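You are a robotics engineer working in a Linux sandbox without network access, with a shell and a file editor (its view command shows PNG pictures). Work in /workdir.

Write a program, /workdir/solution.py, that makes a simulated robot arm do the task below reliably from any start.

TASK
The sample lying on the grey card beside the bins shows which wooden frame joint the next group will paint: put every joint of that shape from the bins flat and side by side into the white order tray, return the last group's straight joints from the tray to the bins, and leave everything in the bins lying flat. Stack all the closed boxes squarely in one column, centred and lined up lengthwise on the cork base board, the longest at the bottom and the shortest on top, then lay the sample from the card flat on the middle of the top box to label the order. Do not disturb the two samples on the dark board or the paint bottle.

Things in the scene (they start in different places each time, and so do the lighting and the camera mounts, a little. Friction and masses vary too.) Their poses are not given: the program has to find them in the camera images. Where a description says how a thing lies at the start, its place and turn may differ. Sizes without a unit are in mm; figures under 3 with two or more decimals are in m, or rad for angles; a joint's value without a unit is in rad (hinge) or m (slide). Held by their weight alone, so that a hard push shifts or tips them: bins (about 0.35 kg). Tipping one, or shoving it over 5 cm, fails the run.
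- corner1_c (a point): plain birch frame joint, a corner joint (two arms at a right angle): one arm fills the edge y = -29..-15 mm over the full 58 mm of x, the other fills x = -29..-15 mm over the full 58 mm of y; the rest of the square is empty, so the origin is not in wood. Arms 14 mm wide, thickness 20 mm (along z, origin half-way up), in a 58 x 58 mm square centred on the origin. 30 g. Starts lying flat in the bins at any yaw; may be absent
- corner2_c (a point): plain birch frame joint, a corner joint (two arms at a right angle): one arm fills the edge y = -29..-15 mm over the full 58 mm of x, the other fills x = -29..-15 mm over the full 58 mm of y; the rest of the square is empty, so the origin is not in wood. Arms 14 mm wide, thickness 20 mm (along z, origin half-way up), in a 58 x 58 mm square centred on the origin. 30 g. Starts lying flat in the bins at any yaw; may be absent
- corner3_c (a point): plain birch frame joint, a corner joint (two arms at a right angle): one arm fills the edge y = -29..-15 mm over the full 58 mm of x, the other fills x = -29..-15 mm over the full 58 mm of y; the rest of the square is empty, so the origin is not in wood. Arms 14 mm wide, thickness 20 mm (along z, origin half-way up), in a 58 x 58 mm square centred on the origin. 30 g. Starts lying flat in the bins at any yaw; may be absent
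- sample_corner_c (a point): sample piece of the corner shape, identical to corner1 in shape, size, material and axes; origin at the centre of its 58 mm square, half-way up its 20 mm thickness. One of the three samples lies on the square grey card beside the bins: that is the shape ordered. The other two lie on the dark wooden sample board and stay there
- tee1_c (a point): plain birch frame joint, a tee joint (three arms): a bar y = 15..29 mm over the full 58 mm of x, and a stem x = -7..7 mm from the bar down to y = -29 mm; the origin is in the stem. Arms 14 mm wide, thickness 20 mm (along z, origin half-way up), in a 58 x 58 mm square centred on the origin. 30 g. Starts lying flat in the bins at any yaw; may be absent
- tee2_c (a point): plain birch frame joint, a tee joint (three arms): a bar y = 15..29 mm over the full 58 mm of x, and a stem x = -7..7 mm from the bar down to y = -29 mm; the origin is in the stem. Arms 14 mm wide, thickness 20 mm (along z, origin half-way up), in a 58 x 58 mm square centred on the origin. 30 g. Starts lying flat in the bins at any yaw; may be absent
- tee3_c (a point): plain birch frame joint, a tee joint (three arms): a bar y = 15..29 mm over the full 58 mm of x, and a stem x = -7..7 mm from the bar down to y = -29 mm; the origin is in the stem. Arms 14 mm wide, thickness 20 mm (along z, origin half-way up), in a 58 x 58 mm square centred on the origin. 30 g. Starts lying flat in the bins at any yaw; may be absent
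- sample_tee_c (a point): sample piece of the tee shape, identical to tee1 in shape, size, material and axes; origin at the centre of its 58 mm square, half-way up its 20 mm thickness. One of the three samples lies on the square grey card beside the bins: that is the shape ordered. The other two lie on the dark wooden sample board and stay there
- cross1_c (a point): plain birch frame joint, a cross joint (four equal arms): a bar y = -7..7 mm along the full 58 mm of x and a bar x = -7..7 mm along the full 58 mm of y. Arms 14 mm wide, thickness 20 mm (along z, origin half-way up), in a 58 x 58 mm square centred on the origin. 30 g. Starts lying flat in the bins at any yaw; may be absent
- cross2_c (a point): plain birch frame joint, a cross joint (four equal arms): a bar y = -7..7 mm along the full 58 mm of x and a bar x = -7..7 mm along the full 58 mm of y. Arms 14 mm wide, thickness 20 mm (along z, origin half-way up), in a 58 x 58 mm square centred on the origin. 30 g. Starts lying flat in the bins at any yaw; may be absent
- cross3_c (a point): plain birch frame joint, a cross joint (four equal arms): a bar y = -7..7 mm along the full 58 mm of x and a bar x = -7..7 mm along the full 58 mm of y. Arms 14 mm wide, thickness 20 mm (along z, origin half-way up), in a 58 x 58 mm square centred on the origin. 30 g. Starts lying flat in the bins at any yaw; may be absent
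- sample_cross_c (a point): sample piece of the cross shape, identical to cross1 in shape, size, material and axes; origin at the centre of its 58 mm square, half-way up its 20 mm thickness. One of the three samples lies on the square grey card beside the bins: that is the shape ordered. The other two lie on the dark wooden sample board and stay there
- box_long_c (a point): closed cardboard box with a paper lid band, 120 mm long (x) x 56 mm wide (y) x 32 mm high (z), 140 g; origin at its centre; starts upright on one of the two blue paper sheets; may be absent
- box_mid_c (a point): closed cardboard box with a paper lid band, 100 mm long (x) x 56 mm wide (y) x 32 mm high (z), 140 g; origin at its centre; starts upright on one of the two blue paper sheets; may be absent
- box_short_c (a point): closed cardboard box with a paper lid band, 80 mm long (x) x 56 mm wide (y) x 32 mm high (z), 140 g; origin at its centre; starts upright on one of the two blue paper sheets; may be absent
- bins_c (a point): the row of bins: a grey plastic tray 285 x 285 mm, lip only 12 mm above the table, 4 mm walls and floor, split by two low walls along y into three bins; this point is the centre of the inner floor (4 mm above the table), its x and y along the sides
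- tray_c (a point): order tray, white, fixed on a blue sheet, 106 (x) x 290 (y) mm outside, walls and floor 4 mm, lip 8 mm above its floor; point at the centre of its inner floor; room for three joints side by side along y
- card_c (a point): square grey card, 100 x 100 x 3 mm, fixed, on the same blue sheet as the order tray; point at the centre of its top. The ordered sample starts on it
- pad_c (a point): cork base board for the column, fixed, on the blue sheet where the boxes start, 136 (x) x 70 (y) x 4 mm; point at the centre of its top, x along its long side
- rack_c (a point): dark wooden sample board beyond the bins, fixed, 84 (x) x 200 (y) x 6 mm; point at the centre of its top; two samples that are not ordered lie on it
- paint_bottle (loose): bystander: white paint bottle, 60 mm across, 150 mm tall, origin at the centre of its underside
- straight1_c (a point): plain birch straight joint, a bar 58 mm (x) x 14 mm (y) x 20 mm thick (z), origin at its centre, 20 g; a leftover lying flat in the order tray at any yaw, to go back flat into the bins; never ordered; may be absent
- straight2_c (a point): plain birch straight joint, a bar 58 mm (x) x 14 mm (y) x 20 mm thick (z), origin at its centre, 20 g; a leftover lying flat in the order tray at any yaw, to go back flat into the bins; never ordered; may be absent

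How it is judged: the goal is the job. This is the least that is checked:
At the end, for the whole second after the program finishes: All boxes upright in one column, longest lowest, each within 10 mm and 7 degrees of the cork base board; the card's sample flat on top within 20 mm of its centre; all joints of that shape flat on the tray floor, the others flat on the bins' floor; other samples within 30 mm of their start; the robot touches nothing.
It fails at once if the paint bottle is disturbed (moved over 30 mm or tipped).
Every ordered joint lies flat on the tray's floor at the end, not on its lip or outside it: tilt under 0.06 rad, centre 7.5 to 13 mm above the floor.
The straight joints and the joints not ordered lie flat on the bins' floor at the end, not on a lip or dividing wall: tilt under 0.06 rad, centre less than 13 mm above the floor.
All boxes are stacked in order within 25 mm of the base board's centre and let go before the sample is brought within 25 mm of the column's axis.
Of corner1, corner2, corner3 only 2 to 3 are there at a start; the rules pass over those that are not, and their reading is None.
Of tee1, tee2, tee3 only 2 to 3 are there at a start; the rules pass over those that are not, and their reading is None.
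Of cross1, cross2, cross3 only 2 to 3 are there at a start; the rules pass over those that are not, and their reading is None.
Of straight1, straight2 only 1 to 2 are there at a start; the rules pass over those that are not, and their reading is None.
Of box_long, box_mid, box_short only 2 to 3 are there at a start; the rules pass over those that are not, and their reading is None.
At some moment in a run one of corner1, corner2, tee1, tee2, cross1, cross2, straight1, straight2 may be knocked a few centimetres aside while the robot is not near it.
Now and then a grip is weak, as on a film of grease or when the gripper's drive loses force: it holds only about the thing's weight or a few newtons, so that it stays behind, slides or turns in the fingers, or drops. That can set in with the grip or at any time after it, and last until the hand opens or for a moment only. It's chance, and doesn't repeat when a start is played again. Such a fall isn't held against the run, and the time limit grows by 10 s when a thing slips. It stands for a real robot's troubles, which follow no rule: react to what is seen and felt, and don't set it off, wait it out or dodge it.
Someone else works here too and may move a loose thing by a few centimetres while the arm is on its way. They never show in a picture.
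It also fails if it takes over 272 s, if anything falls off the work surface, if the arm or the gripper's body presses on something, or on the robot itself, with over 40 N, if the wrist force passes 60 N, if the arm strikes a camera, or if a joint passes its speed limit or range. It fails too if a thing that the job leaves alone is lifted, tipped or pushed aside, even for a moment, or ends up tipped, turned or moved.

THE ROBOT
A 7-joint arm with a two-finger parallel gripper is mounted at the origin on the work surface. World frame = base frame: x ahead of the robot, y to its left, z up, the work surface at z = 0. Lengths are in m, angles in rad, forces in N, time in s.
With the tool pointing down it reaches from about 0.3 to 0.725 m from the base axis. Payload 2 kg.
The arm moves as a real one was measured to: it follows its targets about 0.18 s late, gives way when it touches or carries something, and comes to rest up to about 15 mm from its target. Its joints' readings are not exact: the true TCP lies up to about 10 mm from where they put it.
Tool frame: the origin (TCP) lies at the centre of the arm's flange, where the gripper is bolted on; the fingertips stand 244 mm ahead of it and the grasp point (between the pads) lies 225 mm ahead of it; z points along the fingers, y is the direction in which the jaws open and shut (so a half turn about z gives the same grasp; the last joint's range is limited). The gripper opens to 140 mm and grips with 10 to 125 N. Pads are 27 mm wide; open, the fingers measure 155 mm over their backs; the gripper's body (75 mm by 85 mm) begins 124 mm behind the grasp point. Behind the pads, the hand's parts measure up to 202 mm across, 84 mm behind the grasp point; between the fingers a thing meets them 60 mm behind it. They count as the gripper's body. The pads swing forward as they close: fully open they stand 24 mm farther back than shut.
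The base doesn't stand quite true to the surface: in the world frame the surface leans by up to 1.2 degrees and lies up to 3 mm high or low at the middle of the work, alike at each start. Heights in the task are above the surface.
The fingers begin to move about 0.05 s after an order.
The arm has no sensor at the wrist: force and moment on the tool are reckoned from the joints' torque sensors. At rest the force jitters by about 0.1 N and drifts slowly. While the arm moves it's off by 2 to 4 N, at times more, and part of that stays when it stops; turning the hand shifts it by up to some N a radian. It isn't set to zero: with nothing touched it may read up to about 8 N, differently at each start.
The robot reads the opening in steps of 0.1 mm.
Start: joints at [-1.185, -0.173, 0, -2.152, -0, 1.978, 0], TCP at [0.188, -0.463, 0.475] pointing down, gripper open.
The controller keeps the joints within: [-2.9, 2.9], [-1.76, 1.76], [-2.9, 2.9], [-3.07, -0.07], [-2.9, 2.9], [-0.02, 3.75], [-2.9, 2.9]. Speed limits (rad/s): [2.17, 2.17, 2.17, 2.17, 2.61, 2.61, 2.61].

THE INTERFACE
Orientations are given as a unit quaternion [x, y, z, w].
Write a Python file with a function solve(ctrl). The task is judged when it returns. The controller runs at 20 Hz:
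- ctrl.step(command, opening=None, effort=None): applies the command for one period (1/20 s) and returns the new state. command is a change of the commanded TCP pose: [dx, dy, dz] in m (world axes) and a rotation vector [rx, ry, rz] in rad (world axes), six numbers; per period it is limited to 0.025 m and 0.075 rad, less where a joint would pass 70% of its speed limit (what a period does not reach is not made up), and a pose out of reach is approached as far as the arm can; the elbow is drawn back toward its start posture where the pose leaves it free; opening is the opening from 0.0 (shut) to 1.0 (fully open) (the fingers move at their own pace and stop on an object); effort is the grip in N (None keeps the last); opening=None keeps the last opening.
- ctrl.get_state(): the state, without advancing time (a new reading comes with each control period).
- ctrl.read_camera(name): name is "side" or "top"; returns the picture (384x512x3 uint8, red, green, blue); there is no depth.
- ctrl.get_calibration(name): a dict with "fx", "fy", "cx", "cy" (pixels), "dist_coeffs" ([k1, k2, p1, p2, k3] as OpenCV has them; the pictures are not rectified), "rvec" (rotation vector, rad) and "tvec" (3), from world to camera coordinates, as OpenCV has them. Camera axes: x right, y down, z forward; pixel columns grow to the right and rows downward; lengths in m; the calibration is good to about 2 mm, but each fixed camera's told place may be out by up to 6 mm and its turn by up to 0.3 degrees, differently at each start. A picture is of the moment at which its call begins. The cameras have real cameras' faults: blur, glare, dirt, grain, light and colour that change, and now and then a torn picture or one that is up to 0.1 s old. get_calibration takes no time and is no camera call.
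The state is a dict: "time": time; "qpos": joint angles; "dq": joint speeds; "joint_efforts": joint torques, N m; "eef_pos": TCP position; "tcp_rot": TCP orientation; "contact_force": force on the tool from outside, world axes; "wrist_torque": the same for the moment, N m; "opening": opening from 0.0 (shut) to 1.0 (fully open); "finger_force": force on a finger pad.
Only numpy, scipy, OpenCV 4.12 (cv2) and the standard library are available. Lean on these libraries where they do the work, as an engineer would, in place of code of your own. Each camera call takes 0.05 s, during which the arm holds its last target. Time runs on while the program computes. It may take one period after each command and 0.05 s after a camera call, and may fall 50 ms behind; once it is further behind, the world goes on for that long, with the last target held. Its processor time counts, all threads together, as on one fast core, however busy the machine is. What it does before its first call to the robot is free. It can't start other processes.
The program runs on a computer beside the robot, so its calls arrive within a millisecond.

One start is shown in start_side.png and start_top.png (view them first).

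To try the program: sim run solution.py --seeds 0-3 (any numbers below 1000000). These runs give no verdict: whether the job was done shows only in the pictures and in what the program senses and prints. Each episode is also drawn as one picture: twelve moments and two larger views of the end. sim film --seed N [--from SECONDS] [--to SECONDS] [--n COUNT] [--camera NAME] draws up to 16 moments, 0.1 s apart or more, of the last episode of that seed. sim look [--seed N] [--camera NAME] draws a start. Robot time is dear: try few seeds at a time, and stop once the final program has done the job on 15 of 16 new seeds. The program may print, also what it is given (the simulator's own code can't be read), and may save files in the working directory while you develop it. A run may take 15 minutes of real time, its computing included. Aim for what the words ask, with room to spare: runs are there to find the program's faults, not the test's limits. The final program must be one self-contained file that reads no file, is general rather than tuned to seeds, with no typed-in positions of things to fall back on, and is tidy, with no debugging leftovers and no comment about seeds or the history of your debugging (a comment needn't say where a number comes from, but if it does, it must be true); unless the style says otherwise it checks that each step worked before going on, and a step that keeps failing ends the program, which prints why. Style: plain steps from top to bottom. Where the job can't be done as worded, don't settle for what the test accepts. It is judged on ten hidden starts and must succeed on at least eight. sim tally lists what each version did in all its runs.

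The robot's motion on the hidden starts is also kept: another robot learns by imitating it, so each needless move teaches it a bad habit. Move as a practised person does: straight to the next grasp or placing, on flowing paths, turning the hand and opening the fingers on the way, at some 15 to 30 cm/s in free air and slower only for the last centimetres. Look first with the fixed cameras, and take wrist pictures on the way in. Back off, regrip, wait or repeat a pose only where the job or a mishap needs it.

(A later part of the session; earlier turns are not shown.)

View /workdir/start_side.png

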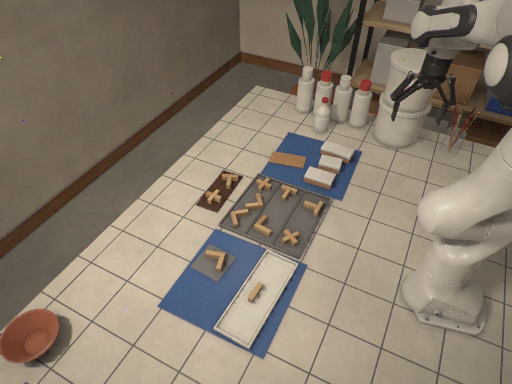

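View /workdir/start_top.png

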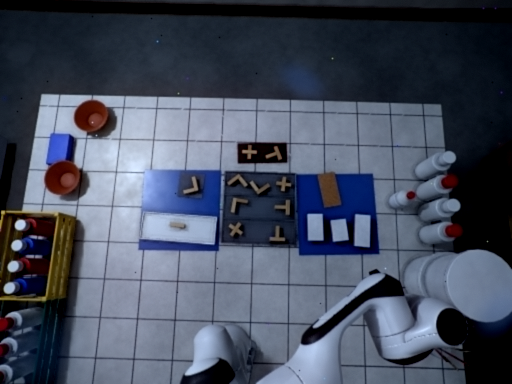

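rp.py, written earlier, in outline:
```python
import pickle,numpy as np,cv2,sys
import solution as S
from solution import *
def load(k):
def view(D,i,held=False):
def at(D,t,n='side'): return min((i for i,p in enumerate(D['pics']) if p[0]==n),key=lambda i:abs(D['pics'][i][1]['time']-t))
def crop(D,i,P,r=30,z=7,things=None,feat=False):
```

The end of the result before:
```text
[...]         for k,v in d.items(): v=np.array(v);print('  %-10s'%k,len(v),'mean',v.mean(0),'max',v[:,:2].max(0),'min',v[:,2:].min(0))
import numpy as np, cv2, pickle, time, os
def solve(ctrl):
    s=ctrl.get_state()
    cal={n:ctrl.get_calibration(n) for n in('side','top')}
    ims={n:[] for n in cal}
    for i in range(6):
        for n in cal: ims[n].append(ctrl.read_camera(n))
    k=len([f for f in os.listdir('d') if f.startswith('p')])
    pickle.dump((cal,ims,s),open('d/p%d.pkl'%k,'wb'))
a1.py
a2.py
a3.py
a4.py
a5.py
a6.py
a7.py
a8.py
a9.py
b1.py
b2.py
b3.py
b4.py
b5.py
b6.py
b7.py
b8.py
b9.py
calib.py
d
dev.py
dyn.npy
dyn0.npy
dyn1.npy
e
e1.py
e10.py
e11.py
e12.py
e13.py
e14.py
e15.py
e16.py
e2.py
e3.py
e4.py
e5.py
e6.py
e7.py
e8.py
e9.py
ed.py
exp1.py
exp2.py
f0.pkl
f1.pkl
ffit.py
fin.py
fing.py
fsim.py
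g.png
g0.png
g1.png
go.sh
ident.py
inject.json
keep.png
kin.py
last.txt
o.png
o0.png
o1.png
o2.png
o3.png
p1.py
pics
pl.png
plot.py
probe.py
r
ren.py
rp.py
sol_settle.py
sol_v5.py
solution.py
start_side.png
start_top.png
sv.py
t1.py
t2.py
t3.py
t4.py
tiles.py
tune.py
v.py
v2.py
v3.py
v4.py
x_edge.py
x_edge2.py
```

```bash
cd /workdir && sed -n 338,495p solution.py
```

```bash
cd /workdir && sed -n 760,1180p solution.py
```

```bash
cd /workdir && sed -n 1180,1600p solution.py
```

```bash
cd /workdir && export OPENBLAS_NUM_THREADS=1 && cat > c1.py <<'E'
from rp import *
import sv,sys
rows=[]
for k in map(int,sys.argv[1:]):
    c=sv.C(k,0);got={}
    old=S.find_furniture
    def ff(views):
        got['v']=views;got['f']=old(views);return got['f']
    S.find_furniture=ff
    olda=S.find_all;got['t']=[]
    def fa(*a,**kw):
        r=olda(*a,**kw);got['t']+=r;print(k,[(t.kind,round(float(t.score),2),{n:round(float(x),2) for n,x in t.usual.items()}) for t in r]);return r
    S.find_all=fa
    try: Scene(c,Arm(c))
    except Failure as f: print(k,f)
    S.find_furniture=old;S.find_all=olda
    row=[]
    for v in got['v']:
        im=cv2.resize(np.uint8(v.rgb),None,fx=2,fy=2,interpolation=cv2.INTER_CUBIC)
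        for t in list(got.get('f',[]))+got['t']:
            q=v.camera.project(t.corners())*2+.5
            for b in q[:1] if t.kind in LANES else q: cv2.polylines(im,[np.round(b[FACES[2][1]]*16).astype(np.int32)],True,(0,255,0),1,8,4)
        row.append(im[100:700])
    rows.append(np.hstack(row))
cv2.imwrite('o.png',np.vstack(rows)[...,::-1])
E
python3 c1.py 36 59 76
```

```text
        table = self.rgb[v, u]
        table = table[table.sum(1) >= np.median(table.sum(1))]
        self.balanced = self.rgb / np.median(table, 0)
        red, green, blue = cv2.split(self.balanced)
        self.light = np.sqrt((red + green + blue) / 3)
        self.warmth = (red - blue) / (red + blue + 0.15)
        self.blueness = (blue - green) / (blue + green + 0.4)
        if camera.name == "side":
            self.wood = self.carton = cv2.GaussianBlur(2.3 * (red - blue) / (red + blue + 2), (0, 0), 0.6)
            self.solid = np.minimum(self.warmth, 0)
        else:
            # The top camera smears colour and crushes shadows, so ratios would grow the outlines.
            self.wood, self.carton = (red - blue) / 2, red
            self.solid = np.minimum(red, 1) / 3

    def feature(self, kind):
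        return self.wood if kind in JOINTS else self.light if kind in LANES else self.carton


def arm_shadow(camera, frames, gap, holding):
    """The pixels that the arm, and a thing in its hand, may cover."""
    mask = np.zeros((384, 512), np.uint8)
    flange = frames[6]
    body = flange[:3, 3] + 0.08 * flange[:3, 2]
    wrist = flange[:3, 3] - 0.17 * flange[:3, 2]
    rods = [(frames[1, :3, 3], frames[2, :3, 3], 0.11), (frames[3, :3, 3], frames[4, :3, 3], 0.125),
            (frames[4, :3, 3], frames[5, :3, 3] + 0.088 * frames[5, :3, 0], 0.075),
            (wrist, flange[:3, 3] - 0.05 * flange[:3, 2], 0.07), (flange[:3, 3], body, 0.05)]
    if holding:
        grip = flange[:3, 3] + TIP * flange[:3, 2]
        rods.append((grip, grip, 0.07))
    for start, end, radius in rods:
        balls = np.linspace(start, end, 9)
        depths = (balls @ camera.rot.T + camera.shift)[:, 2]
        for (u, v), depth in zip(camera.project(balls), depths):
            cv2.circle(mask, (int(u), int(v)), int(camera.matrix[0, 0] * radius / max(depth, 0.1)), 1, -1)
    for hulls in finger_hulls(flange, gap):
        fill(mask, camera.project(hulls), 1)
    return grow(mask, 2)


def register(views):
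    """Nudge both cameras, within their stated errors, until they agree on the lines of the table."""
    maps = [cv2.split(v.camera.rectify(np.dstack([v.light, v.warmth, v.free]), WORK_AREA, 0)) for v in views]
    lines, bare = [], 1
    for light, warmth, free in maps:
        closed = cv2.morphologyEx(light, cv2.MORPH_CLOSE, np.ones((7, 7)))
        line = cv2.GaussianBlur((closed - light) / (closed + 0.01), (0, 0), 1.5)
        lines.append(np.uint8(np.clip(30 * line / (cv2.blur(line, (31, 31)) + 0.002), 0, 255)))
        plain = (np.abs(cv2.blur(warmth, (5, 5))) < 0.1) & (closed > 0.65) & (free > 0.99)
        bare = bare * cv2.erode(np.uint8(plain), np.ones((11, 11)))
    start = cv2.goodFeaturesToTrack(np.minimum(lines[0], 120), 80, 0.1, 15, mask=bare, blockSize=5)
    if start is None:
        raise Failure("the table shows nothing to match the cameras on")
    end, found, _ = cv2.calcOpticalFlowPyrLK(lines[0], lines[1], start, None, winSize=(17, 17), maxLevel=1)
    near = (found.ravel() == 1) & (np.linalg.norm(end - start, axis=2).ravel() < 25 * MM / WORK_AREA.res)
    cameras = [view.camera for view in views]
    told = [(camera.rot, camera.centre) for camera in cameras]
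    rays = [WORK_AREA.point(p[near, 0], 0) @ camera.rot.T + camera.shift for camera, p in zip(cameras, (start, end))]

    def apart(change):
        spots = []
        for camera, (rot, centre), ray, c in zip(cameras, told, rays, change.reshape(2, 6)):
            rot = rot @ Rotation.from_rotvec(c[:3] * 0.0025).as_matrix()
            camera.set_pose(rot, -rot @ (centre + c[3:] * 3 * MM))
            spots.append(camera.onto_plane(camera.centre + ray @ rot, 0)[:, :2])
        return (spots[0] - spots[1]) / MM

    change = np.zeros(12)
    error = apart(change) - np.median(apart(change), 0)
    for spread in (4.0, 2.0, 1.0):
        weight = 1.5 / (1 + (error ** 2).sum(1, keepdims=True) / spread ** 2)
        change = least_squares(lambda c: np.r_[(weight * apart(c)).ravel(), c], change).x
        error = apart(change)
    if (np.linalg.norm(error, axis=1) < 2).sum() < 5:
        raise Failure("the two cameras cannot be matched")


# ---------------------------------------------------------------- fitting models to pictures

class Patch:
    """The pixels about a thing in one view, and how well a pose of it explains them."""

    def __init__(self, view, thing, others):
        self.camera = camera = view.camera
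        uv = camera.project(thing.corners()).reshape(-1, 2)
        low = np.clip(np.floor(uv.min(0)) - 5, 0, [504, 376]).astype(int)
        high = np.clip(np.ceil(uv.max(0)) + 6, low + 8, [512, 384]).astype(int)
        self.origin, self.size = low, tuple(int(n) for n in high - low)
        window = np.s_[low[1]:high[1], low[0]:high[0]]
        covered = np.zeros(self.size[::-1], np.uint8)
        ground = np.ones(covered.shape + (1,), np.float32)
        for other in others:
            spot = camera.project(other.corners()) - low
            if (spot.max((0, 1)) < 0).any() or (spot.min((0, 1)) > self.size).any():
                continue
            if other.kind in JOINTS + BOXES and other.pos[2] > thing.pos[2] - 5 * MM:
                fill(covered, spot, 1)
            elif thing.kind not in JOINTS or other.kind != "flat":
                layer = draw(camera, other, low, self.size, 2)
                ground = np.dstack([ground * (1 - layer.sum(2, keepdims=True)), layer])
        shape = draw(camera, thing, low, self.size).sum(2)
        usable = (view.free[window] > 0) & (grow(covered, 1) == 0)
        self.use = usable & (grow(shape > 0.2, 3) > 0)
        in_frame = np.mean(((uv >= 0) & (uv < [512, 384])).all(1))
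        self.seen = in_frame * shape[usable].sum() / max(shape.sum(), 1)
        self.data, self.ground = view.feature(thing.kind)[window][self.use], ground[self.use]
        around = shape[self.use] < 0.1
        if thing.kind in JOINTS and around.any():
            # Blue paper at the edge of the patch is only more ground.
            self.data = np.maximum(self.data, np.median(self.data[around]) - 0.02)
        self.spread = np.sqrt((self.unexplained(self.ground)[0] ** 2).sum() + 1e-6)

    def unexplained(self, layers):
        layers = layers.astype(float)
        levels = np.linalg.solve(layers.T @ layers + 1e-3 * np.eye(layers.shape[1]), layers.T @ self.data)
        return self.data - layers @ levels, levels

    def residual(self, thing):
        """What is left once each face and the ground are given their best level."""
        faces = draw(self.camera, thing, self.origin, self.size)[self.use]
        left, self.levels = self.unexplained(np.c_[faces, self.ground * (1 - faces.sum(1, keepdims=True))])
        if thing.kind in LANES:
            left = self.level_out(left)
        return left / self.spread

    def level_out(self, values):
        """Take away the slow changes of light across a large patch."""
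        image = np.zeros(self.use.shape + (2,), np.float32)
        image[self.use] = np.c_[values, np.ones_like(values)]
        total, count = cv2.blur(image, (13, 13))[self.use].T
        return values - total / count

    def match(self, thing):
        """The share of the patch's contrast that the thing explains, from 0 to 1."""
        return 1 - (self.residual(thing) ** 2).sum()


def refine(views, thing, others, rounds=3, free=False):
    """Fit x, y and yaw (if free: all six coordinates).  Returns the thing and its match in each camera."""
    def moved(change):
        if free:
            spin = Rotation.from_rotvec(change[3:] * MM / radius)
            return thing.at(thing.pos + change[:3] * MM, spin.as_matrix() @ thing.rot)
        return thing.at(thing.pos + [change[0] * MM, change[1] * MM, 0], turn(change[2] * MM / radius) @ thing.rot)

    def residual(change):
        trial = moved(change)
        return np.concatenate([weight * patch.residual(trial) for weight, patch in zip(weights, patches)])

    radius = np.abs(thing.blocks).max()
    for _ in range(rounds):
        patches = [patch for patch in (Patch(view, thing, others) for view in views) if patch.seen > 0.3]
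        if not patches:
            break
        weights = [np.sqrt(patch.seen / (1.03 - patch.match(thing))) for patch in patches]
        fit = least_squares(residual, np.zeros(6 if free else 3), lambda c: approx_fprime(c, residual, 0.8),
                            x_scale=3.0, max_nfev=5, ftol=0.01)
```

```text
        expected = np.median(np.r_[offsets, [[0, 0]]], 0)
        for _ in range(4):
            weighted = places.T / (1 + ((offsets - expected) ** 2).sum(1) / (2.5 * MM) ** 2)
            self.hand_eye = np.linalg.solve(prior + weighted @ places, weighted @ offsets)
            expected = places @ self.hand_eye

    def halt(self):
        """Stay where the hand is."""
        yaw, tilt = hand_angles(self.rot)
        self.lead = np.r_[self.pos, self.lead[3] + wrap(yaw - self.lead[3]), tilt]
        self.route, self.trail = deque(), deque([self.lead] * len(self.SMOOTHING), maxlen=len(self.SMOOTHING))
        self.past.extend([np.r_[self.state["time"], self.lead]] * self.past.maxlen)

    def follow(self, route, guarded=False, gap=None):
        """Set off.  If guarded, contact on the last leg stops the hand; the fingers go to `gap` once they are up."""
        self.route, self.guarded, self.guard, self.bumped = deque(route), guarded, None, False
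        self.next_gap, self.way_up = gap, route[0][0][:3]

    def grip(self, gap, force=None):
        self.order = (gap / STROKE, force)

    def duration(self, start, end, speed):
        change = end - start
        twist = change[3] - np.arctan2(end[1], end[0]) + np.arctan2(start[1], start[0])
        turning = max(abs(change[3]) / self.TURN_SPEED, abs(twist) / self.WRIST_SPEED)
        return max(np.linalg.norm(change[:3]) / speed, turning + abs(change[4]) / self.TILT_SPEED)

    @property
    def time_left(self):
        starts = [self.lead] + [pose for pose, _ in self.route]
        return sum(self.duration(start, *leg) for start, leg in zip(starts, self.route))

    @property
    def arrived(self):
        return not self.route and np.allclose(self.trail[0], self.lead, atol=1e-5)

    @property
    def speed(self):
        tip_velocity = sum(dq * np.cross(f[:3, 2], self.pos - f[:3, 3]) for dq, f in zip(self.state["dq"], self.frames))
        return np.linalg.norm(tip_velocity)

    def advance(self):
        """Move the lead on by one period; returns the reference and its rate of change."""
        left, before = PERIOD, self.SMOOTHING @ np.array(self.trail)
        while self.route and left > 0:
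            needed = self.duration(self.lead, *self.route[0])
            if needed <= left:
                self.lead = self.route.popleft()[0]
            else:
                self.lead = self.lead + (self.route[0][0] - self.lead) * left / needed
            left -= needed
        self.trail.append(self.lead)
        reference = self.SMOOTHING @ np.array(self.trail)
        self.past.append(np.r_[self.state["time"], reference])
        return reference, (reference - before) / PERIOD

    def drag(self, rate):
        """How far friction holds the hand back when the reference moves at this rate."""
        axes, origins = self.frames[:, :3, 2], self.frames[:, :3, 3]
        jacobian = np.r_[np.cross(axes, origins[6] - origins).T, axes.T]
        inverse = np.linalg.pinv(jacobian)
        spin = np.array([0, 0, rate[3]]) - rate[4] * self.rot[:, 1]
        elbow_return = -0.66 * self.state["qpos"][2] * (np.eye(7) - inverse @ jacobian)[2]
        speeds = inverse @ np.r_[rate[:3] - np.cross(spin, TIP * axes[6]), spin] + elbow_return
        self.sliding = np.clip(self.sliding + speeds * PERIOD / 0.003, -1, 1)
        stiffness = self.JOINT_SPRING + jacobian.T @ self.TOOL_SPRING @ jacobian
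        give = jacobian @ np.linalg.solve(stiffness, self.FRICTION * self.sliding)
        return np.r_[give[:3] + np.cross(give[3:], TIP * axes[6]), give[3:]]

    def tick(self):
        """One control period."""
        self.read(self.ctrl.get_state())
        if self.state["time"] > TIME_LIMIT:
            raise Failure("out of time")
        if self.state["time"] - self.past[-1][0] > 1.5 * PERIOD:
            # Make up for the period that a picture took, so that the pace stays even.
            self.advance()
            self.past[-1][0] -= PERIOD
        reference, rate = self.advance()
        past = np.array(self.past).T
        due = np.array([np.interp(self.state["time"] - self.LAG, past[0], column) for column in past[1:]])
        error = np.r_[due[:3] - self.pos, Rotation.from_matrix(hand_rotation(*due[3:]) @ self.rot.T).as_rotvec()]
        self.astray = (np.abs(error) > self.MOST_ERROR).any()
        calm = 1 / (1 + (self.speed / 0.04) ** 2)
        self.trim = np.clip(self.trim + calm * self.INTEGRAL_GAIN * PERIOD * error, -self.MOST_ERROR, self.MOST_ERROR)
        push = self.trim + self.GAIN * error + self.drag(rate)

        # The wanted pose, as the controller's uncalibrated readings would have it.
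        told = Rotation.from_quat(self.state["tcp_rot"])
        rot = Rotation.from_rotvec(push[3:]) * Rotation.from_matrix(hand_rotation(*reference[3:]) @ self.rot.T) * told
        tip = reference[:3] + push[:3] - self.pos + self.state["eef_pos"] + told.apply([0, 0, TIP])
        move, spin = tip - rot.apply([0, 0, TIP]) - self.sent[0], (rot * self.sent[1].inv()).as_rotvec()
        move, spin = (v * min(1, most / (np.linalg.norm(v) + 1e-12)) for v, most in ((move, 0.022), (spin, 0.06)))
        self.sent = self.sent[0] + move, Rotation.from_rotvec(spin) * self.sent[1]
        self.read(self.ctrl.step(np.r_[move, spin], *self.order))
        self.react()

    def react(self):
        """What must not wait for the pictures: setting the fingers, and stopping on contact or on a lost load."""
        below = self.way_up - self.pos
        if self.next_gap is not None and (below[2] < HEADROOM - 10 * MM or np.linalg.norm(below[:2]) > 0.05):
            self.grip(self.next_gap)
            self.next_gap = None
        self.forces.append(self.state["contact_force"][2])
        if self.guarded and self.guard is None and len(self.route) <= 1:
            self.guard = np.median(self.forces) + CONTACT_FORCE
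        elif self.guard is not None and min(self.forces[-1], self.forces[-2]) > self.guard:
            self.halt()
            self.guarded, self.guard, self.bumped = False, None, True
        if self.load is not None and self.gap + SQUEEZE < self.load - 4 * MM:
            self.route.clear()
            self.guarded, self.load, self.lost_at = False, None, self.pos

    def finish(self):
        while not self.arrived:
            self.tick()

    def settle(self):
        """If the hand has come down well beside its goal, give the feedback a moment to bring it there."""
        for _ in range(30):
            if not self.bumped and np.linalg.norm(self.pos[:2] - self.lead[:2]) > 4 * MM:
                self.tick()

    def move_fingers(self, gap, force=None):
        """Open or close gently, and wait until the fingers have stopped."""
        asked, gaps = self.gap, [self.gap]
        while len(gaps) < 4 or (abs(gaps[-1] - gaps[-2]) > 0.3 * MM and len(gaps) < 40):
            asked += np.clip(gap - asked, -FINGER_SPEED * PERIOD, FINGER_SPEED * PERIOD)
            self.grip(asked, force)
            self.tick()
            gaps.append(self.gap)
        self.grip(gap, force)


# ---------------------------------------------------------------- what is on the table

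class Scene:
    """Finds everything at the start, and keeps track of the loose things while the arm works."""

    def __init__(self, ctrl, arm):
        self.ctrl, self.arm, self.held = ctrl, arm, None
        self.cameras = {name: Camera(name, ctrl.get_calibration(name)) for name in ("side", "top")}
        views = self.still_views()
        register(views)
        self.box_sheet, self.tray_sheet, cork, bins, tray = find_furniture(views)
        sheets, res = [self.box_sheet, self.tray_sheet], 3 * MM
        self.joints = find_all(views, ORDERABLE, Grid(bins.pos, 0.16, res), bins.pos[2], [],
                               lambda p: bins.distance(p) < -0.02, 9)
        self.joints += find_all(views, ("straight",), Grid(tray.pos, (0.08, 0.17), res), tray.pos[2], [],
                                lambda p: tray.distance(p) < -0.008, 2)
        samples = find_all(views, ORDERABLE, Grid(self.tray_sheet.pos, 0.18, res), CARD_TOP, self.joints,
                           lambda p: self.tray_sheet.distance(p) < -0.01 and tray.distance(p) > 0.025, 1)
        self.boxes = find_all(views, BOXES, Grid(self.box_sheet.pos, 0.19, res), SHEET, [cork],
                              lambda p: self.box_sheet.distance(p) < -0.015, 3, self.box_sheet)
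        self.boxes.sort(key=lambda box: BOXES.index(box.kind))
        rest = sheets + self.joints + self.boxes
        self.cork, self.bins, self.tray = (refine(views, rough, rest)[0] for rough in (cork, bins, tray))
        self.bottles = find_bottles(views[1], bins)

        kinds = [thing.kind for thing in self.joints + self.boxes]
        if not (samples and all(2 <= kinds.count(kind) <= 3 for kind in ORDERABLE) and "straight" in kinds
                and 2 <= len(self.boxes) == len({box.kind for box in self.boxes})):
            raise Failure(f"the pictures show {len(samples)} sample and an impossible set of things: {kinds}")
        self.sample, self.card_centre = samples[0], samples[0].pos
        self.loose, self.fixed = self.joints + self.boxes + samples, sheets + [self.cork]
        self.backdrop = np.dstack([views[0].rgb, views[0].free])

    def hidden(self, name):
        return arm_shadow(self.cameras[name], self.arm.frames, self.arm.gap, self.held is not None)

    def still_views(self):
        """Both cameras, each as the median of three pictures."""
        pictures = {name: [] for name in self.cameras}
        for _, name in itertools.product(range(3), self.cameras):
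            pictures[name].append(self.ctrl.read_camera(name))
        return [View(camera, np.median(np.float32(pictures[name]), 0), self.hidden(name))
                for name, camera in self.cameras.items()]

    def moving_view(self, name):
        """One picture, which also tells the arm where its fingertips are if it shows them."""
        arm = self.arm
        arm.read(self.ctrl.get_state())
        hidden = self.hidden(name)
        view = View(self.cameras[name], self.ctrl.read_camera(name), hidden)
        if name == "side" and self.held is None:
            shift = find_fingertips(view, self.backdrop, arm.frames[6], arm.gap)
            if shift is not None:
                arm.learn(arm.pos, arm.offset[:2] + shift)
        arm.tick()
        return view

    def others(self, thing):
        return [other for other in self.loose if other is not thing and other is not self.held]

    def scenery(self, thing):
        """What else is known to be in the pictures."""
        return self.fixed + [other for other in self.others(thing) if not other.lost]

    def around(self, thing):
        """The things whose poses matter for moving this one."""
        column = self.boxes if thing in self.boxes or thing is self.sample else []
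        return [thing] + [t for t in self.others(thing) if t in column or gap_between(t, thing) < 0.035]

    def in_sight(self, name, thing):
        """The share of a thing that a camera can see past the arm."""
        u, v = np.round(self.cameras[name].project(thing.rim())).astype(int).T
        inside = (u >= 0) & (u < 512) & (v >= 0) & (v < 384)
        return (self.hidden(name)[v[inside], u[inside]] == 0).sum() / len(u)

    def floor_under(self, thing):
        """The height of the surface under a thing's middle."""
        levels = [0.0] + [t.pos[2] for t in self.fixed + [self.bins, self.tray] if t.distance(thing.pos) < 0]
        levels += [CARD_TOP] * int(np.linalg.norm((thing.pos - self.card_centre)[:2]) < 0.05)
        return max(levels + [b.top for b in self.boxes if b.distance(thing.pos) < 0 and b.top < thing.pos[2]])

    def laid_flat(self, thing):
        return stood_on(thing.at(thing.pos, turn(thing.yaw)), self.floor_under(thing))

    def put(self, thing, new):
        """Note a thing's new pose; the first side picture no longer holds there."""
        known = np.ones(self.backdrop.shape[:2], np.uint8)
        for place in (thing, new):
            fill(known, self.cameras["side"].project(place.corners()), 0)
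        self.backdrop[..., 3] *= cv2.erode(known, np.ones((3, 3)))
        thing.pos, thing.rot = new.pos, new.rot

    def accept(self, thing, fit, match):
        """Note that the pictures show a thing as fitted."""
        thing.may_have_rolled |= thing.kind == "straight" and displacement(thing, fit) > 15 * MM
        if fit is not thing:
            self.put(thing, fit)
        thing.seen(match)

    def look(self, wanted=(), names=None):
        """Take pictures on the move and bring the loose things up to date.  True if one of them changed."""
        before = [(thing.at(thing.pos, thing.rot), thing.lost) for thing in self.loose]
        things = sorted(self.others(None), key=lambda t: t not in wanted)
        if names is None:
            doubtful = [t for t in things if (t in wanted or not t.checked) and t.bottom < BOX_HEIGHT]
            names = ["side"] + ["top"] * any(self.in_sight("side", t) < 0.6 < self.in_sight("top", t) for t in doubtful)
        # Whatever seems to have changed is looked at again, for it may still slide or the picture be torn.
        for _ in range(3):
            views = [self.moving_view(name) for name in names]
            things = [thing for thing in things if self.track(thing, views, thing in wanted)]
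            self.arm.tick()
            if not things:
                break
        return any(displacement(t, old) > 2.5 * MM or t.lost != lost for t, (old, lost) in zip(self.loose, before))

    def track(self, thing, views, closely):
        """Check one thing against new pictures.  True if it was not where it was thought to be."""
        others = self.scenery(thing)
        # From above, a box cannot be told from the one it lies on.
        stacked = thing in self.boxes and (thing.bottom > BOX_HEIGHT or lying_on(self, thing))
        patches = {view: Patch(view, thing, others) for view in views if view.camera.name == "side" or not stacked}
        views = [view for view, patch in patches.items() if patch.seen > (0.4 if stacked else 0.55)]
        if not views:
            return False
        there = {view.camera.name: patches[view].match(thing) for view in views}
        if thing.shortfall(there) < 0.08 and thing.checked and not closely:
            thing.misses = 0
            return False
        fit, match = refine(views, thing, others, 2)
        self.arm.tick()
        if thing.shortfall(match) > 0.1 and not lying_on(self, thing):
            fit, match = best_fit([(fit, match)] + self.fits_near(thing, views, 0.075))
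        play = 6 * MM if stacked else 3.5 * MM
        elsewhere = displacement(fit, thing) > play and 1 - quality(there) > 1.5 * (1 - quality(match))
        if quality(match) > GOOD_MATCH and (self.rests_flat(thing, fit) if elsewhere else quality(there) > POOR_MATCH):
            # A small difference is taken up only for a joint seen for the first time since it was laid down.
            keep = not elsewhere and (thing.checked or thing in self.boxes or displacement(fit, thing) > 2 * play)
            self.accept(thing, thing if keep else fit, match)
            return elsewhere
        if elsewhere or quality(there) < POOR_MATCH:
            thing.misses += 1
            return not thing.lost
        return False

    def rests_flat(self, thing, fit):
        """Whether there is room for a thing to lie flat as fitted."""
        rim = fit.rim()
        on_wall = any(max(c.distance(rim).min(), c.room(rim)) < -WALL_PLAY for c in (self.bins, self.tray))
        level = [t for t in self.others(thing) if t.top > fit.bottom + 5 * MM and t.bottom < fit.top - 5 * MM]
        return not on_wall and all(gap_between(t, fit) > -3 * MM for t in level)

    def find_again(self, thing, clear_view):
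        """Search still pictures for a lost thing, flat or leaning.  False if they do not settle it."""
        views, thing.misses = self.still_views(), 2
        for other in self.others(thing):
            self.track(other, views, False)
        fits = [refine(views, thing, self.scenery(thing))] + self.fits_near(thing, views, 0.16)
        fit, match = best_fit(fits)
        if thing.shortfall(match) > 0.07 or not self.rests_flat(thing, fit):
            if len(match) < 2 and not clear_view:
                return False
            fit, match = best_fit([f for f in fits if self.rests_flat(thing, f[0])] + self.heap_fits(thing, views, fit))
        if quality(match) < (GOOD_MATCH + POOR_MATCH) / 2:
            return False
        self.accept(thing, fit, match)
        for other in self.others(thing):
            self.track(other, views, False)
        return True

    def guesses(self, thing, views, reach, floor, known, least=0.7):
        """Rough upright poses of a thing at one height, within reach of where it was."""
        def allowed(pos):
            # The samples on the dark board look just like the joints that stay in the bins.
            stays = thing.kind in ORDERABLE and thing.kind != self.sample.kind
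            return np.linalg.norm((pos - thing.pos)[:2]) < reach and (not stays or self.bins.distance(pos) < 0)

        grid, known = Grid(thing.pos, reach + 0.05, 3 * MM), [t for t in known if t.top > floor + MM]
        return proposals(views, (thing.kind,), grid, floor, known, allowed, least=least)

    def fits_near(self, thing, views, reach):
        """The best upright fits of a thing within reach of where it was, on the table or on a box."""
        above, scenery, fits = [thing] + lying_on(self, thing), self.scenery(thing), []
        for floor in [5 * MM] + [box.top for box in self.boxes if box not in above and box.distance(thing.pos) < 0.03]:
            rough = self.guesses(thing, views, reach, floor, scenery)
            self.arm.tick()
            for guess in rough[:2]:
                guess.pos = views[0].camera.onto_plane(guess.pos, self.floor_under(guess) + thing.blocks[0, 5])
                fits.append(refine(views, guess, scenery))
                self.arm.tick()
        return fits

    def heap_fits(self, thing, views, first):
        """Fits of a thing that may lean on a wall, lie on other things or stand on edge."""
        def promise(guess):
            patches = [Patch(view, guess, scenery) for view in views]
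            return sum(patch.seen * patch.match(guess) for patch in patches)

        scenery, fits = self.scenery(thing), [(thing, {})]
        rough = self.guesses(thing, views, 0.12, 14 * MM, scenery, 0.35)[:12]
        rough += self.guesses(thing, views, 0.12, 22 * MM, [])[:40]
        if thing.kind in ORDERABLE:
            # On edge, a joint looks like a straight one from above.
            bars = self.guesses(Thing("straight", thing.pos, thing.rot), views[1:], 0.12, 24 * MM, scenery)[:2]
            for bar, angle in itertools.product(bars, np.arange(8) * np.pi / 4):
                rough.append(stood_on(thing.at(bar.pos, bar.rot @ QUARTER_ROLL @ turn(angle)), self.floor_under(bar)))
        for guess in [first] + sorted(rough, key=promise)[-5:]:
            leaning, match = refine(views, refine(views, guess, scenery, 1)[0], scenery, 5, free=True)
            flat = self.laid_flat(leaning)
            if self.rests_flat(thing, flat) and leaning.tilt < ON_EDGE:
                fits.append(refine(views, flat, scenery))
            elif leaning.pos[2] > flat.pos[2]:
                fits.append((leaning, match))
        return fits


def stood_on(thing, floor):
    return thing.at(thing.pos + [0, 0, floor - thing.bottom], thing.rot)


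def displacement(a, b):
    """The largest move of a thing's outline between two poses, symmetry aside."""
    angle = abs(wrap(a.yaw - b.yaw, 2 * np.pi / SYMMETRY[a.kind])) + abs(a.tilt - b.tilt)
    return max(np.linalg.norm(a.pos - b.pos), angle * a.blocks[0, 1])


# ---------------------------------------------------------------- choosing grasps, spots and routes

# The hand's pose and opening, and the thing's width and its pose in the hand's frame.
Grasp = namedtuple("Grasp", "cost hold pose gap width held_pos held_rot")


def finger_marks(inner, outer):
    """Plan outline, in the hand's frame, of the fingers as they move between two openings."""
    y0, y1 = round(inner / 2, 4), round(outer / 2 + PAD_THICK, 4)
    return outline(((-PAD_HALF, PAD_HALF, y0, y1), (-PAD_HALF, PAD_HALF, -y1, -y0)))


def clearance(points, obstacles):
    """The least plan distance from each set of points to the obstacles, up to 3 cm."""
    least = np.full(points.shape[:-2], 0.03)
    low, high = points.reshape(-1, 3).min(0)[:2] - 0.1, points.reshape(-1, 3).max(0)[:2] + 0.1
    for other in obstacles:
        if other.kind in LANES:
            least = np.minimum(least, other.distance(points, first_block=1).min(-1))
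        elif (other.pos[:2] > low).all() and (other.pos[:2] < high).all():
            least = np.minimum(least, other.distance(points).min(-1))
    return least


def tightness(distance, enough):
    """A cost that grows as a distance falls below what is enough."""
    return 16 * np.maximum(1 - distance / enough, 0) ** 2 + 30 * (distance < 0.5 * MM)


def wrist_yaws(yaw, pos):
    """The turn of the hand equal to `yaw` that is nearest the middle of the wrist's range, and its cost."""
    bearing = np.arctan2(pos[..., 1], pos[..., 0])
    twist = wrap(yaw - bearing)
    return bearing + twist, 0.3 * twist ** 2 + 100 * (np.abs(twist) > 2.5)


def bottle_cost(scene, pose, gap):
    hand = np.array([[-0.02, 0.02, -hand_half_width(gap), hand_half_width(gap)]])
    distances = [rectangle_distance((bottle - pose[:3]) @ turn(pose[3]), hand)[0] for bottle in scene.bottles]
    return 1500 * max(BOTTLE_RADIUS + 10 * MM - min(distances, default=1), 0)


def grasps_at(scene, thing, hold, depth):
    """The grasps of a thing at one hold and depth: for each opening, with the hand either way round."""
    x, y, degrees, width, penalty = hold
    point, width, half = MM * np.array([x, y, 0]), width * MM, thing.blocks[0, 5]
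    middle, axis = thing.pos + thing.rot @ point, thing.rot @ turn(np.radians(degrees))[:, 0]
    if abs(axis[2]) > np.sin(ON_EDGE):
        return
    heading = np.arctan2(axis[1], axis[0]) + np.pi / 2
    # The pads, closing, level the thing along the jaws' axis.  A steep lean across that axis
    # is taken out by tilting the hand, half of it here and half at the spot.
    levelled = Rotation.align_vectors(-turn(heading)[:, 1], axis)[0].as_matrix() @ thing.rot
    normal = levelled[:, 2]
    tilt = beyond(np.arctan2(-normal @ turn(heading)[:, 0], normal[2]), FALLS_FLAT) / 2
    across, _, ahead = hand_rotation(heading, tilt).T
    pad = middle + ahead * (depth - half)
    # The corners of the pads must clear the floor both here and where the thing is laid flat.
    for up, floor in ((normal, normal @ middle - half), (np.eye(3)[2], scene.floor_under(thing))):
        pad += up * max(floor + 2.5 * MM + PAD_HALF * abs(up @ across) - up @ pad, 0)
    tip, lowest = pad + ahead * pad_retreat(width), pad[2] - PAD_HALF * abs(across[2])
    obstacles = [other for other in scene.others(thing) + [scene.bins, scene.tray] if other.top > lowest - 1.5 * MM]
```

```text
    obstacles = [other for other in scene.others(thing) + [scene.bins, scene.tray] if other.top > lowest - 1.5 * MM]
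    # Only a grasp across a straight joint tells whether it has rolled.
    penalty += 10 * (thing.may_have_rolled and width > THICKNESS)
    penalty += 8 * thing.failed_holds.count(hold) + 40 * axis[2] ** 2
    for margin, narrow in MARGINS["box" if thing.kind in BOXES else "joint"]:
        gap = min(width + 2 * margin * MM, STROKE)
        free = min(thing.distance(finger_marks(gap, gap) @ turn(heading).T + middle).min(),
                   clearance(finger_marks(width, gap) @ turn(heading).T + middle, obstacles))
        for flip in (0, 1):
            yaw, twist = wrist_yaws(heading + flip * np.pi, tip)
            pose = np.r_[tip, yaw, tilt * (1 - 2 * flip)]
            cost = penalty + narrow + tightness(free, 8 * MM) + twist + bottle_cost(scene, pose, gap)
            to_hand = hand_rotation(*pose[3:]).T
            yield Grasp(cost, hold, pose, gap, width, to_hand @ (middle - levelled @ point - tip), to_hand @ levelled)


def choose_grasp(scene, thing, spots):
    """The grasp that leaves the fingers most room and needs least turning on the way there and on to a spot."""
    def turning(grasp):
        ends, twist = wrist_yaws(spot_yaws + hand_angles(grasp.held_rot.T)[0], spot[:3])
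        return abs(grasp.pose[3] - scene.arm.lead[3]) + (np.abs(ends - grasp.pose[3]) + twist).min()

    spot = spots[spots[:, 4].argmin()]
    spot_yaws = np.unique(spots[spots[:, 4] < spot[4] + 0.5, 3])
    ways = itertools.product(GRASPS[thing.kind], DEPTHS["box" if thing.kind in BOXES else "joint"])
    grasps = [grasp._replace(cost=grasp.cost + shallow + turning(grasp))
              for hold, (depth, shallow) in ways for grasp in grasps_at(scene, thing, hold, depth * MM)]
    return min(grasps, key=lambda grasp: grasp.cost)


def spread_out(poses, points):
    """The points of a shape at each of many plan poses (x, y, z, yaw)."""
    c, s = np.cos(poses[:, 3:4]), np.sin(poses[:, 3:4])
    x, y = points[:, 0], points[:, 1]
    return poses[:, None, :3] + np.stack([c * x - s * y, s * x + c * y, 0 * c * x], -1)


def spots_on(base, thing, xs, ys, quarter_turns):
    """Upright poses (x, y, z, yaw, cost) of a thing on a base, given in the base's frame."""
    local = np.array(list(itertools.product(xs, ys, [thing.blocks[0, 5]], np.pi / 2 * np.array(quarter_turns), [0])))
    return np.c_[local[:, :3] @ turn(base.yaw).T + base.pos, local[:, 3] + base.yaw, local[:, 4]]


def crowding(scene, thing, spots, enough):
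    """The cost of how close a thing would lie, at each spot, to the other things."""
    rim = outline(tuple(map(tuple, thing.blocks[:, :4])), 12 * MM)
    level = [other for other in scene.others(thing) if other.top > spots[0, 2] - 8 * MM]
    return tightness(clearance(spread_out(spots, rim), level), enough)


def tray_spots(scene, thing):
    """Square to the tray on its middle line, best at one of three places and next to its fellows."""
    spots = spots_on(scene.tray, thing, [0], np.linspace(-1.2, 1.2, 25) * TRAY_PITCH, range(4))
    along = scene.tray.local(spots[:, :3])[:, 1]
    spots[:, 4] = crowding(scene, thing, spots, 12 * MM) + 350 * np.abs(wrap(along, TRAY_PITCH))
    fellows = [t.pos for t in scene.others(thing) if t.kind == thing.kind and lies_in(scene.tray, t)]
    if fellows:
        spots[:, 4] += 5 * (np.linalg.norm(spots[:, None, :3] - fellows, axis=2).min(1) > 1.5 * TRAY_PITCH)
    return spots


def bin_spots(scene, thing):
    """Along the middle of a bin, well clear of the other joints."""
    spots = spots_on(scene.bins, thing, MM * np.array([-93, 0, 93]), np.linspace(-0.096, 0.096, 17), range(4))
    spots[:, 4] = crowding(scene, thing, spots, 20 * MM)
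    return spots


def column_spots(scene, thing):
    """Centred on the cork board, on top of the boxes that belong under the thing."""
    below = scene.boxes[:scene.boxes.index(thing)] if thing in scene.boxes else scene.boxes
    spots = spots_on(scene.cork, thing, [0], [0], (0, 2) if thing in scene.boxes else range(4))
    spots[:, 2] += BOX_HEIGHT * len(below)
    return spots


def card_spots(scene, sample):
    """Back where the sample came from."""
    return np.array([np.r_[scene.card_centre, quarter * np.pi / 2, 0] for quarter in range(4)])


def sheet_spots(scene, thing):
    """On the open part of a blue sheet; a straight joint points at the robot, to be rolled by a sideways tilt."""
    is_box = thing in scene.boxes
    sheet, fitting = (scene.box_sheet, scene.cork) if is_box else (scene.tray_sheet, scene.tray)
    spots = spots_on(sheet, thing, *[np.linspace(-0.11, 0.11, 9)] * 2, range(4) if is_box else (0, 2))
    if not is_box:
        spots[:, 3] += np.arctan2(spots[:, 1], spots[:, 0]) - sheet.yaw
    to_fitting = fitting.distance(spread_out(spots, outline((tuple(thing.blocks[0, :4]),), 0.02))).min(1)
    to_card, *to_bottles = (np.linalg.norm(spots[:, :2] - p[:2], axis=1) for p in [scene.card_centre] + scene.bottles)
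    out_of_reach = np.abs(np.linalg.norm(spots[:, :2], axis=1) - MID_REACH) > 0.17
    spots[:, 4] = (crowding(scene, thing, spots, 0.025) + tightness(to_fitting, 0.025) + tightness(to_card - 0.06, 0.05)
                   + sum(tightness(distance - 0.1, 0.1) for distance in to_bottles) + 50 * out_of_reach)
    return spots


def choose_spot(scene, thing, grasp, spots):
    """The hand pose at which to let go, and the thing's pose there."""
    spots = spots[np.argsort(spots[:, 4], kind="stable")]
    spots = spots[spots[:, 4] < spots[0, 4] + 12]
    yaw, lean = hand_angles(grasp.held_rot.T)
    tilt = beyond(lean, FALLS_FLAT)
    offset = -grasp.held_pos @ grasp.held_rot
    tips = spread_out(spots, offset[None])[:, 0] + [0, 0, offset[2]]
    yaws, twist = wrist_yaws(spots[:, 3] + yaw, tips)
    poses = np.c_[tips, yaws, np.full(len(tips), tilt)]
    lowest = tips[0, 2] - pad_retreat(grasp.width) - PAD_HALF * abs(np.sin(tilt))
    obstacles = [o for o in scene.others(thing) + [scene.bins, scene.tray] if o.top > lowest - MM]
    free = clearance(spread_out(poses, finger_marks(grasp.width, grasp.width + 2 * LET_GO)), obstacles)
    way = np.abs(yaws - scene.arm.lead[3]) + 10 * np.linalg.norm(tips - scene.arm.lead[:3], axis=1)
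    best = np.argmin(spots[:, 4] + tightness(free, 7 * MM) + twist + way)
    return poses[best], thing.at(spots[best, :3], turn(spots[best, 3]))


def route_to(scene, goal, hang=0.0):
    """Up, over everything on the way, and straight down.  `hang`: how far a held thing reaches below the tips."""
    start = scene.arm.lead
    descent = [(goal + [0, 0, SLOW_LEG, 0, 0], SINK_SPEED), (goal, TOUCH_SPEED)]
    already_over = (np.abs(goal - start)[[0, 1, 3, 4]] < [7 * MM, 7 * MM, 0.12, 0.05]).all()
    if already_over and scene.arm.pos[2] > goal[2] + SLOW_LEG:
        return descent
    share = np.linspace(0, 1, 25)
    line = start + share[:, None] * (goal - start)
    span = 0.055 if scene.held is None else 0.025 + np.abs(scene.held.blocks).max()
    heights = np.full(len(line), 0.024)
    for other in scene.others(None):
        heights = np.where(other.distance(line[:, :3]) < span, np.maximum(heights, other.top), heights)
    heights += hang + HEADROOM
    heights[0] = max(heights[0], start[2], scene.arm.pos[2])
    heights[-1] = max(heights[-1] + 0.012, goal[2] + 0.045)
    line[:, 2] = heights
    # A string drawn tight over these heights.
    route, i = [(line[0], RISE_SPEED)], 0
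    while i < len(line) - 1:
        slopes = (heights[i + 1:] - heights[i]) / (share[i + 1:] - share[i])
        i += len(slopes) - np.argmax(slopes[::-1] > slopes.max() - 1e-9)
        route.append((line[i], TRAVEL_SPEED))
    return route + descent


# ---------------------------------------------------------------- handling one thing

def lies_in(container, thing):
    """Flat on the container's floor, within its walls."""
    low = thing.pos[2] < container.pos[2] + 13 * MM
    return low and thing.tilt < 0.06 and container.room(thing.rim()) > -WALL_PLAY


def count_try(thing, share):
    """Going for a thing, gripping it and carrying it each use up a share of one try."""
    thing.tries += share
    if thing.tries > MOST_TRIES:
        raise Failure(f"the {thing.kind} is still not in its place after {MOST_TRIES} tries")


def travel(scene, wanted, upset):
    """Follow the route, looking on the way.  False if the hand strays, or if after a change `upset` holds."""
    arm = scene.arm
    last_looks = [1.0, 0.35] if scene.held is None else [1.5]
    next_look = arm.time_left - 0.6
    while not arm.arrived:
        changed = False
        if last_looks and arm.time_left < last_looks[0]:
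            last_looks.pop(0)
            changed = scene.look(wanted)
        elif last_looks and last_looks[0] + 0.6 < arm.time_left < next_look and scene.held is None:
            changed, next_look = scene.look(), arm.time_left - 1.2
        else:
            arm.tick()
        if arm.astray:
            print("the hand strayed from its route")
            arm.start_afresh()
            return False
        if changed and upset():
            return False
    arm.settle()
    return True


def rise(arm, height):
    arm.follow([(np.r_[arm.lead[:2], max(height, arm.lead[2]), arm.lead[3:]], RISE_SPEED)])


def recover(scene, thing):
    """Find a thing that is not where it should be, moving the arm out of the way if it hides it."""
    arm = scene.arm
    rise(arm, max(t.top for t in scene.loose if t is thing or t.distance(arm.pos) < 0.08) + 0.06)
    for swing in (0.0, -0.7, 0.7, -1.1):
        if swing:
            bearing = np.clip(np.arctan2(thing.pos[1], thing.pos[0]) + swing, -1.35, 1.1)
            aside = np.r_[turn(bearing) @ [0.38, 0, 0.1], np.clip(arm.lead[3], bearing - 1.5, bearing + 1.5), 0]
            arm.follow(route_to(scene, aside)[:-2])
        arm.finish()
        if scene.find_again(thing, clear_view=swing != 0):
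            return
    raise Failure(f"the {thing.kind} cannot be found")


def pick(scene, thing, find_spots):
    """Go to a thing and grip it.  Returns the grasp, or None if the job has to be thought over."""
    arm = scene.arm
    aimed = {t: t.at(t.pos, t.rot) for t in scene.loose}
    stacked = [box for box in scene.boxes if sits_on_column(scene, box)]
    grasp = choose_grasp(scene, thing, find_spots(scene, thing))
    fingers = spread_out(grasp.pose[None], finger_marks(grasp.width, grasp.gap))[0]

    def upset():
        return any(t.lost or (t in stacked and not sits_on_column(scene, t))
                   or (displacement(t, aimed[t]) > 2.5 * MM and (t is thing or t.distance(fingers).min() < 4 * MM))
                   for t in scene.around(thing))

    count_try(thing, 0.4)
    arm.follow(route_to(scene, grasp.pose), guarded=True, gap=grasp.gap)
    if not travel(scene, [thing], upset):
        return None
    count_try(thing, 0.4)
    if arm.bumped and arm.pos[2] - grasp.pose[2] > 4 * MM:
        print(f"the fingers met something on the way down to the {thing.kind}")
    else:
        arm.move_fingers(0, GRIP_FORCE)
        width = arm.gap + SQUEEZE
        if thing.kind == "straight" and grasp.width < THICKNESS and abs(width - THICKNESS) < 2 * MM:
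            print("the straight lies on its side")
            thing.may_have_rolled, grasp = True, grasp._replace(width=THICKNESS)
        if abs(width - grasp.width) < 2.5 * MM:
            thing.may_have_rolled &= grasp.width >= THICKNESS
            thing.failed_holds.clear()
            missed_by = (arm.pos - grasp.pose[:3]) @ arm.rot
            return grasp._replace(held_pos=grasp.held_pos - missed_by * [1, 0, 1])
        print(f"the fingers closed to {width / MM:.0f} mm on the {thing.kind}, not {grasp.width / MM:.0f} mm")
        arm.move_fingers(grasp.gap)
    recover(scene, thing)
    if displacement(thing, aimed[thing]) < 10 * MM:
        thing.failed_holds.append(grasp.hold)
    return None


def carry(scene, thing, grasp, find_spots):
    """Take the gripped thing down onto a spot.  Returns the hand's goal and the thing's, or None if it slipped out."""
    def upset():
        return any(gap_between(t, goal) < 0.015 and t.top > goal.bottom + 5 * MM for t in scene.others(thing))

    arm, start = scene.arm, scene.arm.pos
    scene.held, arm.load, arrived = thing, grasp.width, False
    while arm.load and not arrived:
        count_try(thing, 0.2)
        pose, goal = choose_spot(scene, thing, grasp, find_spots(scene, thing))
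        arm.follow(route_to(scene, pose, pose[2] - goal.bottom), guarded=True)
        arrived = travel(scene, [], upset)
    for _ in range(2):
        arm.tick()
    slipped = arm.load is None
    scene.held, arm.load, thing.checked = None, None, False
    thing.usual = {name: min(value, 0.9) for name, value in thing.usual.items()}
    if not slipped:
        return pose, goal
    print(f"the {thing.kind} slipped out of the fingers")
    if np.linalg.norm((arm.lost_at - start)[:2]) > 0.01:
        in_hand = thing.at(arm.lost_at + arm.rot @ grasp.held_pos, arm.rot @ grasp.held_rot)
        scene.put(thing, scene.laid_flat(in_hand))
    thing.may_have_rolled = thing.kind == "straight"
    recover(scene, thing)
    return None


def let_go(scene, thing, grasp, pose, goal):
    """Open the fingers and start upwards.  A thing that touched down early had turned in them, and is looked for."""
    arm = scene.arm
    arm.move_fingers(grasp.width + 2 * LET_GO)
    on_its_side = grasp.width == THICKNESS
    scene.put(thing, stood_on(goal.at(goal.pos, goal.rot @ QUARTER_ROLL), goal.bottom) if on_its_side else goal)
    if arm.pos[2] - pose[2] > 12 * MM:
        print(f"the {thing.kind} touched down early")
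        thing.may_have_rolled = thing.kind == "straight"
        recover(scene, thing)
    else:
        rise(arm, goal.top + HEADROOM)
        arm.tick()


def topple(scene, thing):
    """Push over a joint that stands on edge, near its top and towards the side with more room."""
    count_try(thing, 1)
    corners = thing.corners().reshape(-1, 3)
    peak = corners[corners[:, 2] > thing.top - 12 * MM].mean(0)
    facing = np.arctan2(thing.rot[1, 2], thing.rot[0, 2])
    way = max(turn(facing)[:, 0] * [[1], [-1]], key=lambda d: clearance(corners + 0.04 * d, scene.others(thing)))
    yaw = min((wrist_yaws(facing + side * np.pi / 2, peak) for side in (-1, 1)), key=lambda choice: choice[1])[0]
    start = np.r_[peak[:2] - 0.03 * way[:2], thing.top - 14 * MM, yaw, 0]
    for route in (route_to(scene, start), [(start + np.r_[0.045 * way, 0, 0], TOUCH_SPEED)]):
        scene.arm.follow(route, guarded=True, gap=0.0)
        scene.arm.finish()
        if scene.arm.bumped:
            break
    recover(scene, thing)


def transfer(scene, thing, find_spots):
    """One try at moving a thing.  The caller judges by the pictures whether it needs another."""
    lost = [t for t in scene.loose if t.lost and (t.tries or t in scene.around(thing))]
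    if lost:
        recover(scene, lost[0])
    elif thing.kind in ORDERABLE and thing.tilt > ON_EDGE:
        topple(scene, thing)
    elif grasp := pick(scene, thing, find_spots):
        # A straight joint is righted on the open sheet, and goes on only once it has been gripped lying flat.
        if arrival := carry(scene, thing, grasp, sheet_spots if thing.may_have_rolled else find_spots):
            let_go(scene, thing, grasp, *arrival)


# ---------------------------------------------------------------- the job

def home(scene, thing):
    """How to find the spots for a thing that is not, or not yet, for the column."""
    if thing is scene.sample:
        return card_spots
    return sheet_spots if thing in scene.boxes else tray_spots if thing.kind == scene.sample.kind else bin_spots


def stray_joints(scene):
    return [t for t in scene.joints
            if t.may_have_rolled or not lies_in(scene.tray if t.kind == scene.sample.kind else scene.bins, t)]


def sits_on_column(scene, thing):
    x, y, z, yaw, _ = column_spots(scene, thing)[0]
    lined_up = thing is scene.sample or abs(wrap(thing.yaw - yaw, np.pi)) < np.radians(5)
    near = np.linalg.norm(thing.pos[:2] - [x, y]) < (13 if thing is scene.sample else 7.5) * MM
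    return near and lined_up and abs(thing.pos[2] - z) < 6 * MM and thing.tilt < 0.1


def lying_on(scene, thing):
    """The things that rest on this one, or on those."""
    return [t for t in scene.others(thing) if t.pos[2] > thing.pos[2] + 6 * MM and gap_between(t, thing) < -2 * MM
            and (t.tilt > 0.1 or t.bottom > thing.top - 5 * MM)]


def survey(ctrl, arm):
    """Find everything, with fresh pictures if the first ones make no sense."""
    for _ in range(MOST_TRIES - 1):
        try:
            return Scene(ctrl, arm)
        except Failure as reason:
            print(f"looking again: {reason}")
    return Scene(ctrl, arm)


def sort_joints(scene):
    """Ordered joints into the tray, straight ones into the bins."""
    def effort(joint):
        # The nearest one for which there is room goes next, unless one has been begun.
        return np.linalg.norm(joint.pos - scene.arm.lead[:3]) + 0.3 * cramped[joint.kind] - 0.5 * (joint.tries > 0)

    while strays := stray_joints(scene):
        cramped = {kind: home(scene, t)(scene, t)[:, 4].min() for kind, t in {t.kind: t for t in strays}.items()}
        joint = min(strays, key=effort)
        joint = max([joint] + lying_on(scene, joint), key=lambda t: t.pos[2])
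        transfer(scene, joint, home(scene, joint))


def stack_boxes(scene):
    """The boxes onto the cork board, longest first; whatever is in a box's way is first set aside."""
    while waiting := [box for box in scene.boxes if not sits_on_column(scene, box)]:
        box = waiting[0]
        x, y, z, yaw, _ = column_spots(scene, box)[0]
        site, below = box.at((x, y, z), turn(yaw)), scene.boxes[:scene.boxes.index(box)]
        level = [t for t in scene.others(box) if t not in below and t.top > site.bottom + 5 * MM]
        in_the_way = lying_on(scene, box) + [t for t in level if gap_between(t, site) < 5 * MM]
        if in_the_way:
            thing = max(in_the_way, key=lambda t: t.pos[2])
            transfer(scene, thing, home(scene, thing))
        else:
            transfer(scene, box, column_spots)


def label_column(scene):
    """The sample onto the top box, provided that the column stands as it should."""
    while not sits_on_column(scene, scene.sample):
        stack_boxes(scene)
        transfer(scene, scene.sample, column_spots)


def all_in_place(scene):
    """Lift the hand clear and check the whole table with both cameras."""
    rise(scene.arm, max(t.top for t in scene.loose) + 0.08)
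    scene.arm.finish()
    scene.look(names=("side", "top"))
    for thing in scene.loose:
        if thing.lost or not (thing.checked or lying_on(scene, thing)):
            recover(scene, thing)
    return not stray_joints(scene) and all(sits_on_column(scene, t) for t in scene.boxes + [scene.sample])


def solve(ctrl):
    try:
        scene = survey(ctrl, Arm(ctrl))
        print(f"ordered: {scene.sample.kind}")
        for _ in range(MOST_TRIES):
            sort_joints(scene)
            stack_boxes(scene)
            label_column(scene)
            if all_in_place(scene):
                print("done: everything is in its place")
                return
        raise Failure("the last check keeps finding things out of place")
    except Failure as reason:
        print(f"stopped: {reason}")
```

```text
36 [('tee', 0.0, {'side': 0.96, 'top': 0.9}), ('cross', 0.0, {'side': 0.95, 'top': 0.93}), ('cross', 0.0, {'side': 0.93, 'top': 0.88}), ('corner', 0.0, {'side': 0.76, 'top': 0.84}), ('tee', 0.0, {'side': 0.93, 'top': 0.86})]
36 [('straight', 0.0, {'side': 0.96, 'top': 0.86}), ('straight', 0.0, {'side': 0.77, 'top': 0.8})]
36 [('corner', 0.0, {'side': 0.96, 'top': 0.89})]
36 [('mid box', 0.0, {'side': 0.97, 'top': 0.86}), ('short box', 0.0, {'side': 0.96, 'top': 0.95})]
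36 the pictures show 1 sample and an impossible set of things: ['tee', 'cross', 'cross', 'corner', 'tee', 'straight', 'straight', 'mid box', 'short box']
59 [('corner', 0.0, {'side': 0.97, 'top': 0.88}), ('tee', 0.0, {'side': 0.93, 'top': 0.86}), ('cross', 0.0, {'side': 0.97, 'top': 0.86}), ('corner', 0.0, {'side': 0.95, 'top': 0.85}), ('cross', 0.0, {'side': 0.93, 'top': 0.88})]
59 [('straight', 0.0, {'side': 0.96, 'top': 0.9}), ('straight', 0.0, {'side': 0.96, 'top': 0.92})]
59 [('tee', 0.0, {'side': 0.96, 'top': 0.82})]
59 [('long box', 0.0, {'side': 0.96, 'top': 0.96}), ('mid box', 0.0, {'side': 0.97, 'top': 0.99})]
59 the pictures show 1 sample and an impossible set of things: ['corner', 'tee', 'cross', 'corner', 'cross', 'straight', 'straight', 'long box', 'mid box']
76 [('tee', 0.0, {'side': 0.94, 'top': 0.92}), ('tee', 0.0, {'side': 0.96, 'top': 0.93}), ('corner', 0.0, {'side': 0.98, 'top': 0.95}), ('tee', 0.0, {'side': 0.97, 'top': 0.96}), ('corner', 0.0, {'side': 0.97, 'top': 0.95})]
76 [('straight', 0.0, {'side': 0.97, 'top': 0.85})]
76 [('tee', 0.0, {'side': 0.89, 'top': 0.89})]
76 [('long box', 0.0, {'side': 0.92, 'top': 0.98}), ('mid box', 0.0, {'side': 0.9, 'top': 0.98}), ('short box', 0.0, {'side': 0.95, 'top': 0.98})]
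76 the pictures show 1 sample and an impossible set of things: ['tee', 'tee', 'corner', 'tee', 'corner', 'straight', 'long box', 'mid box', 'short box']
```

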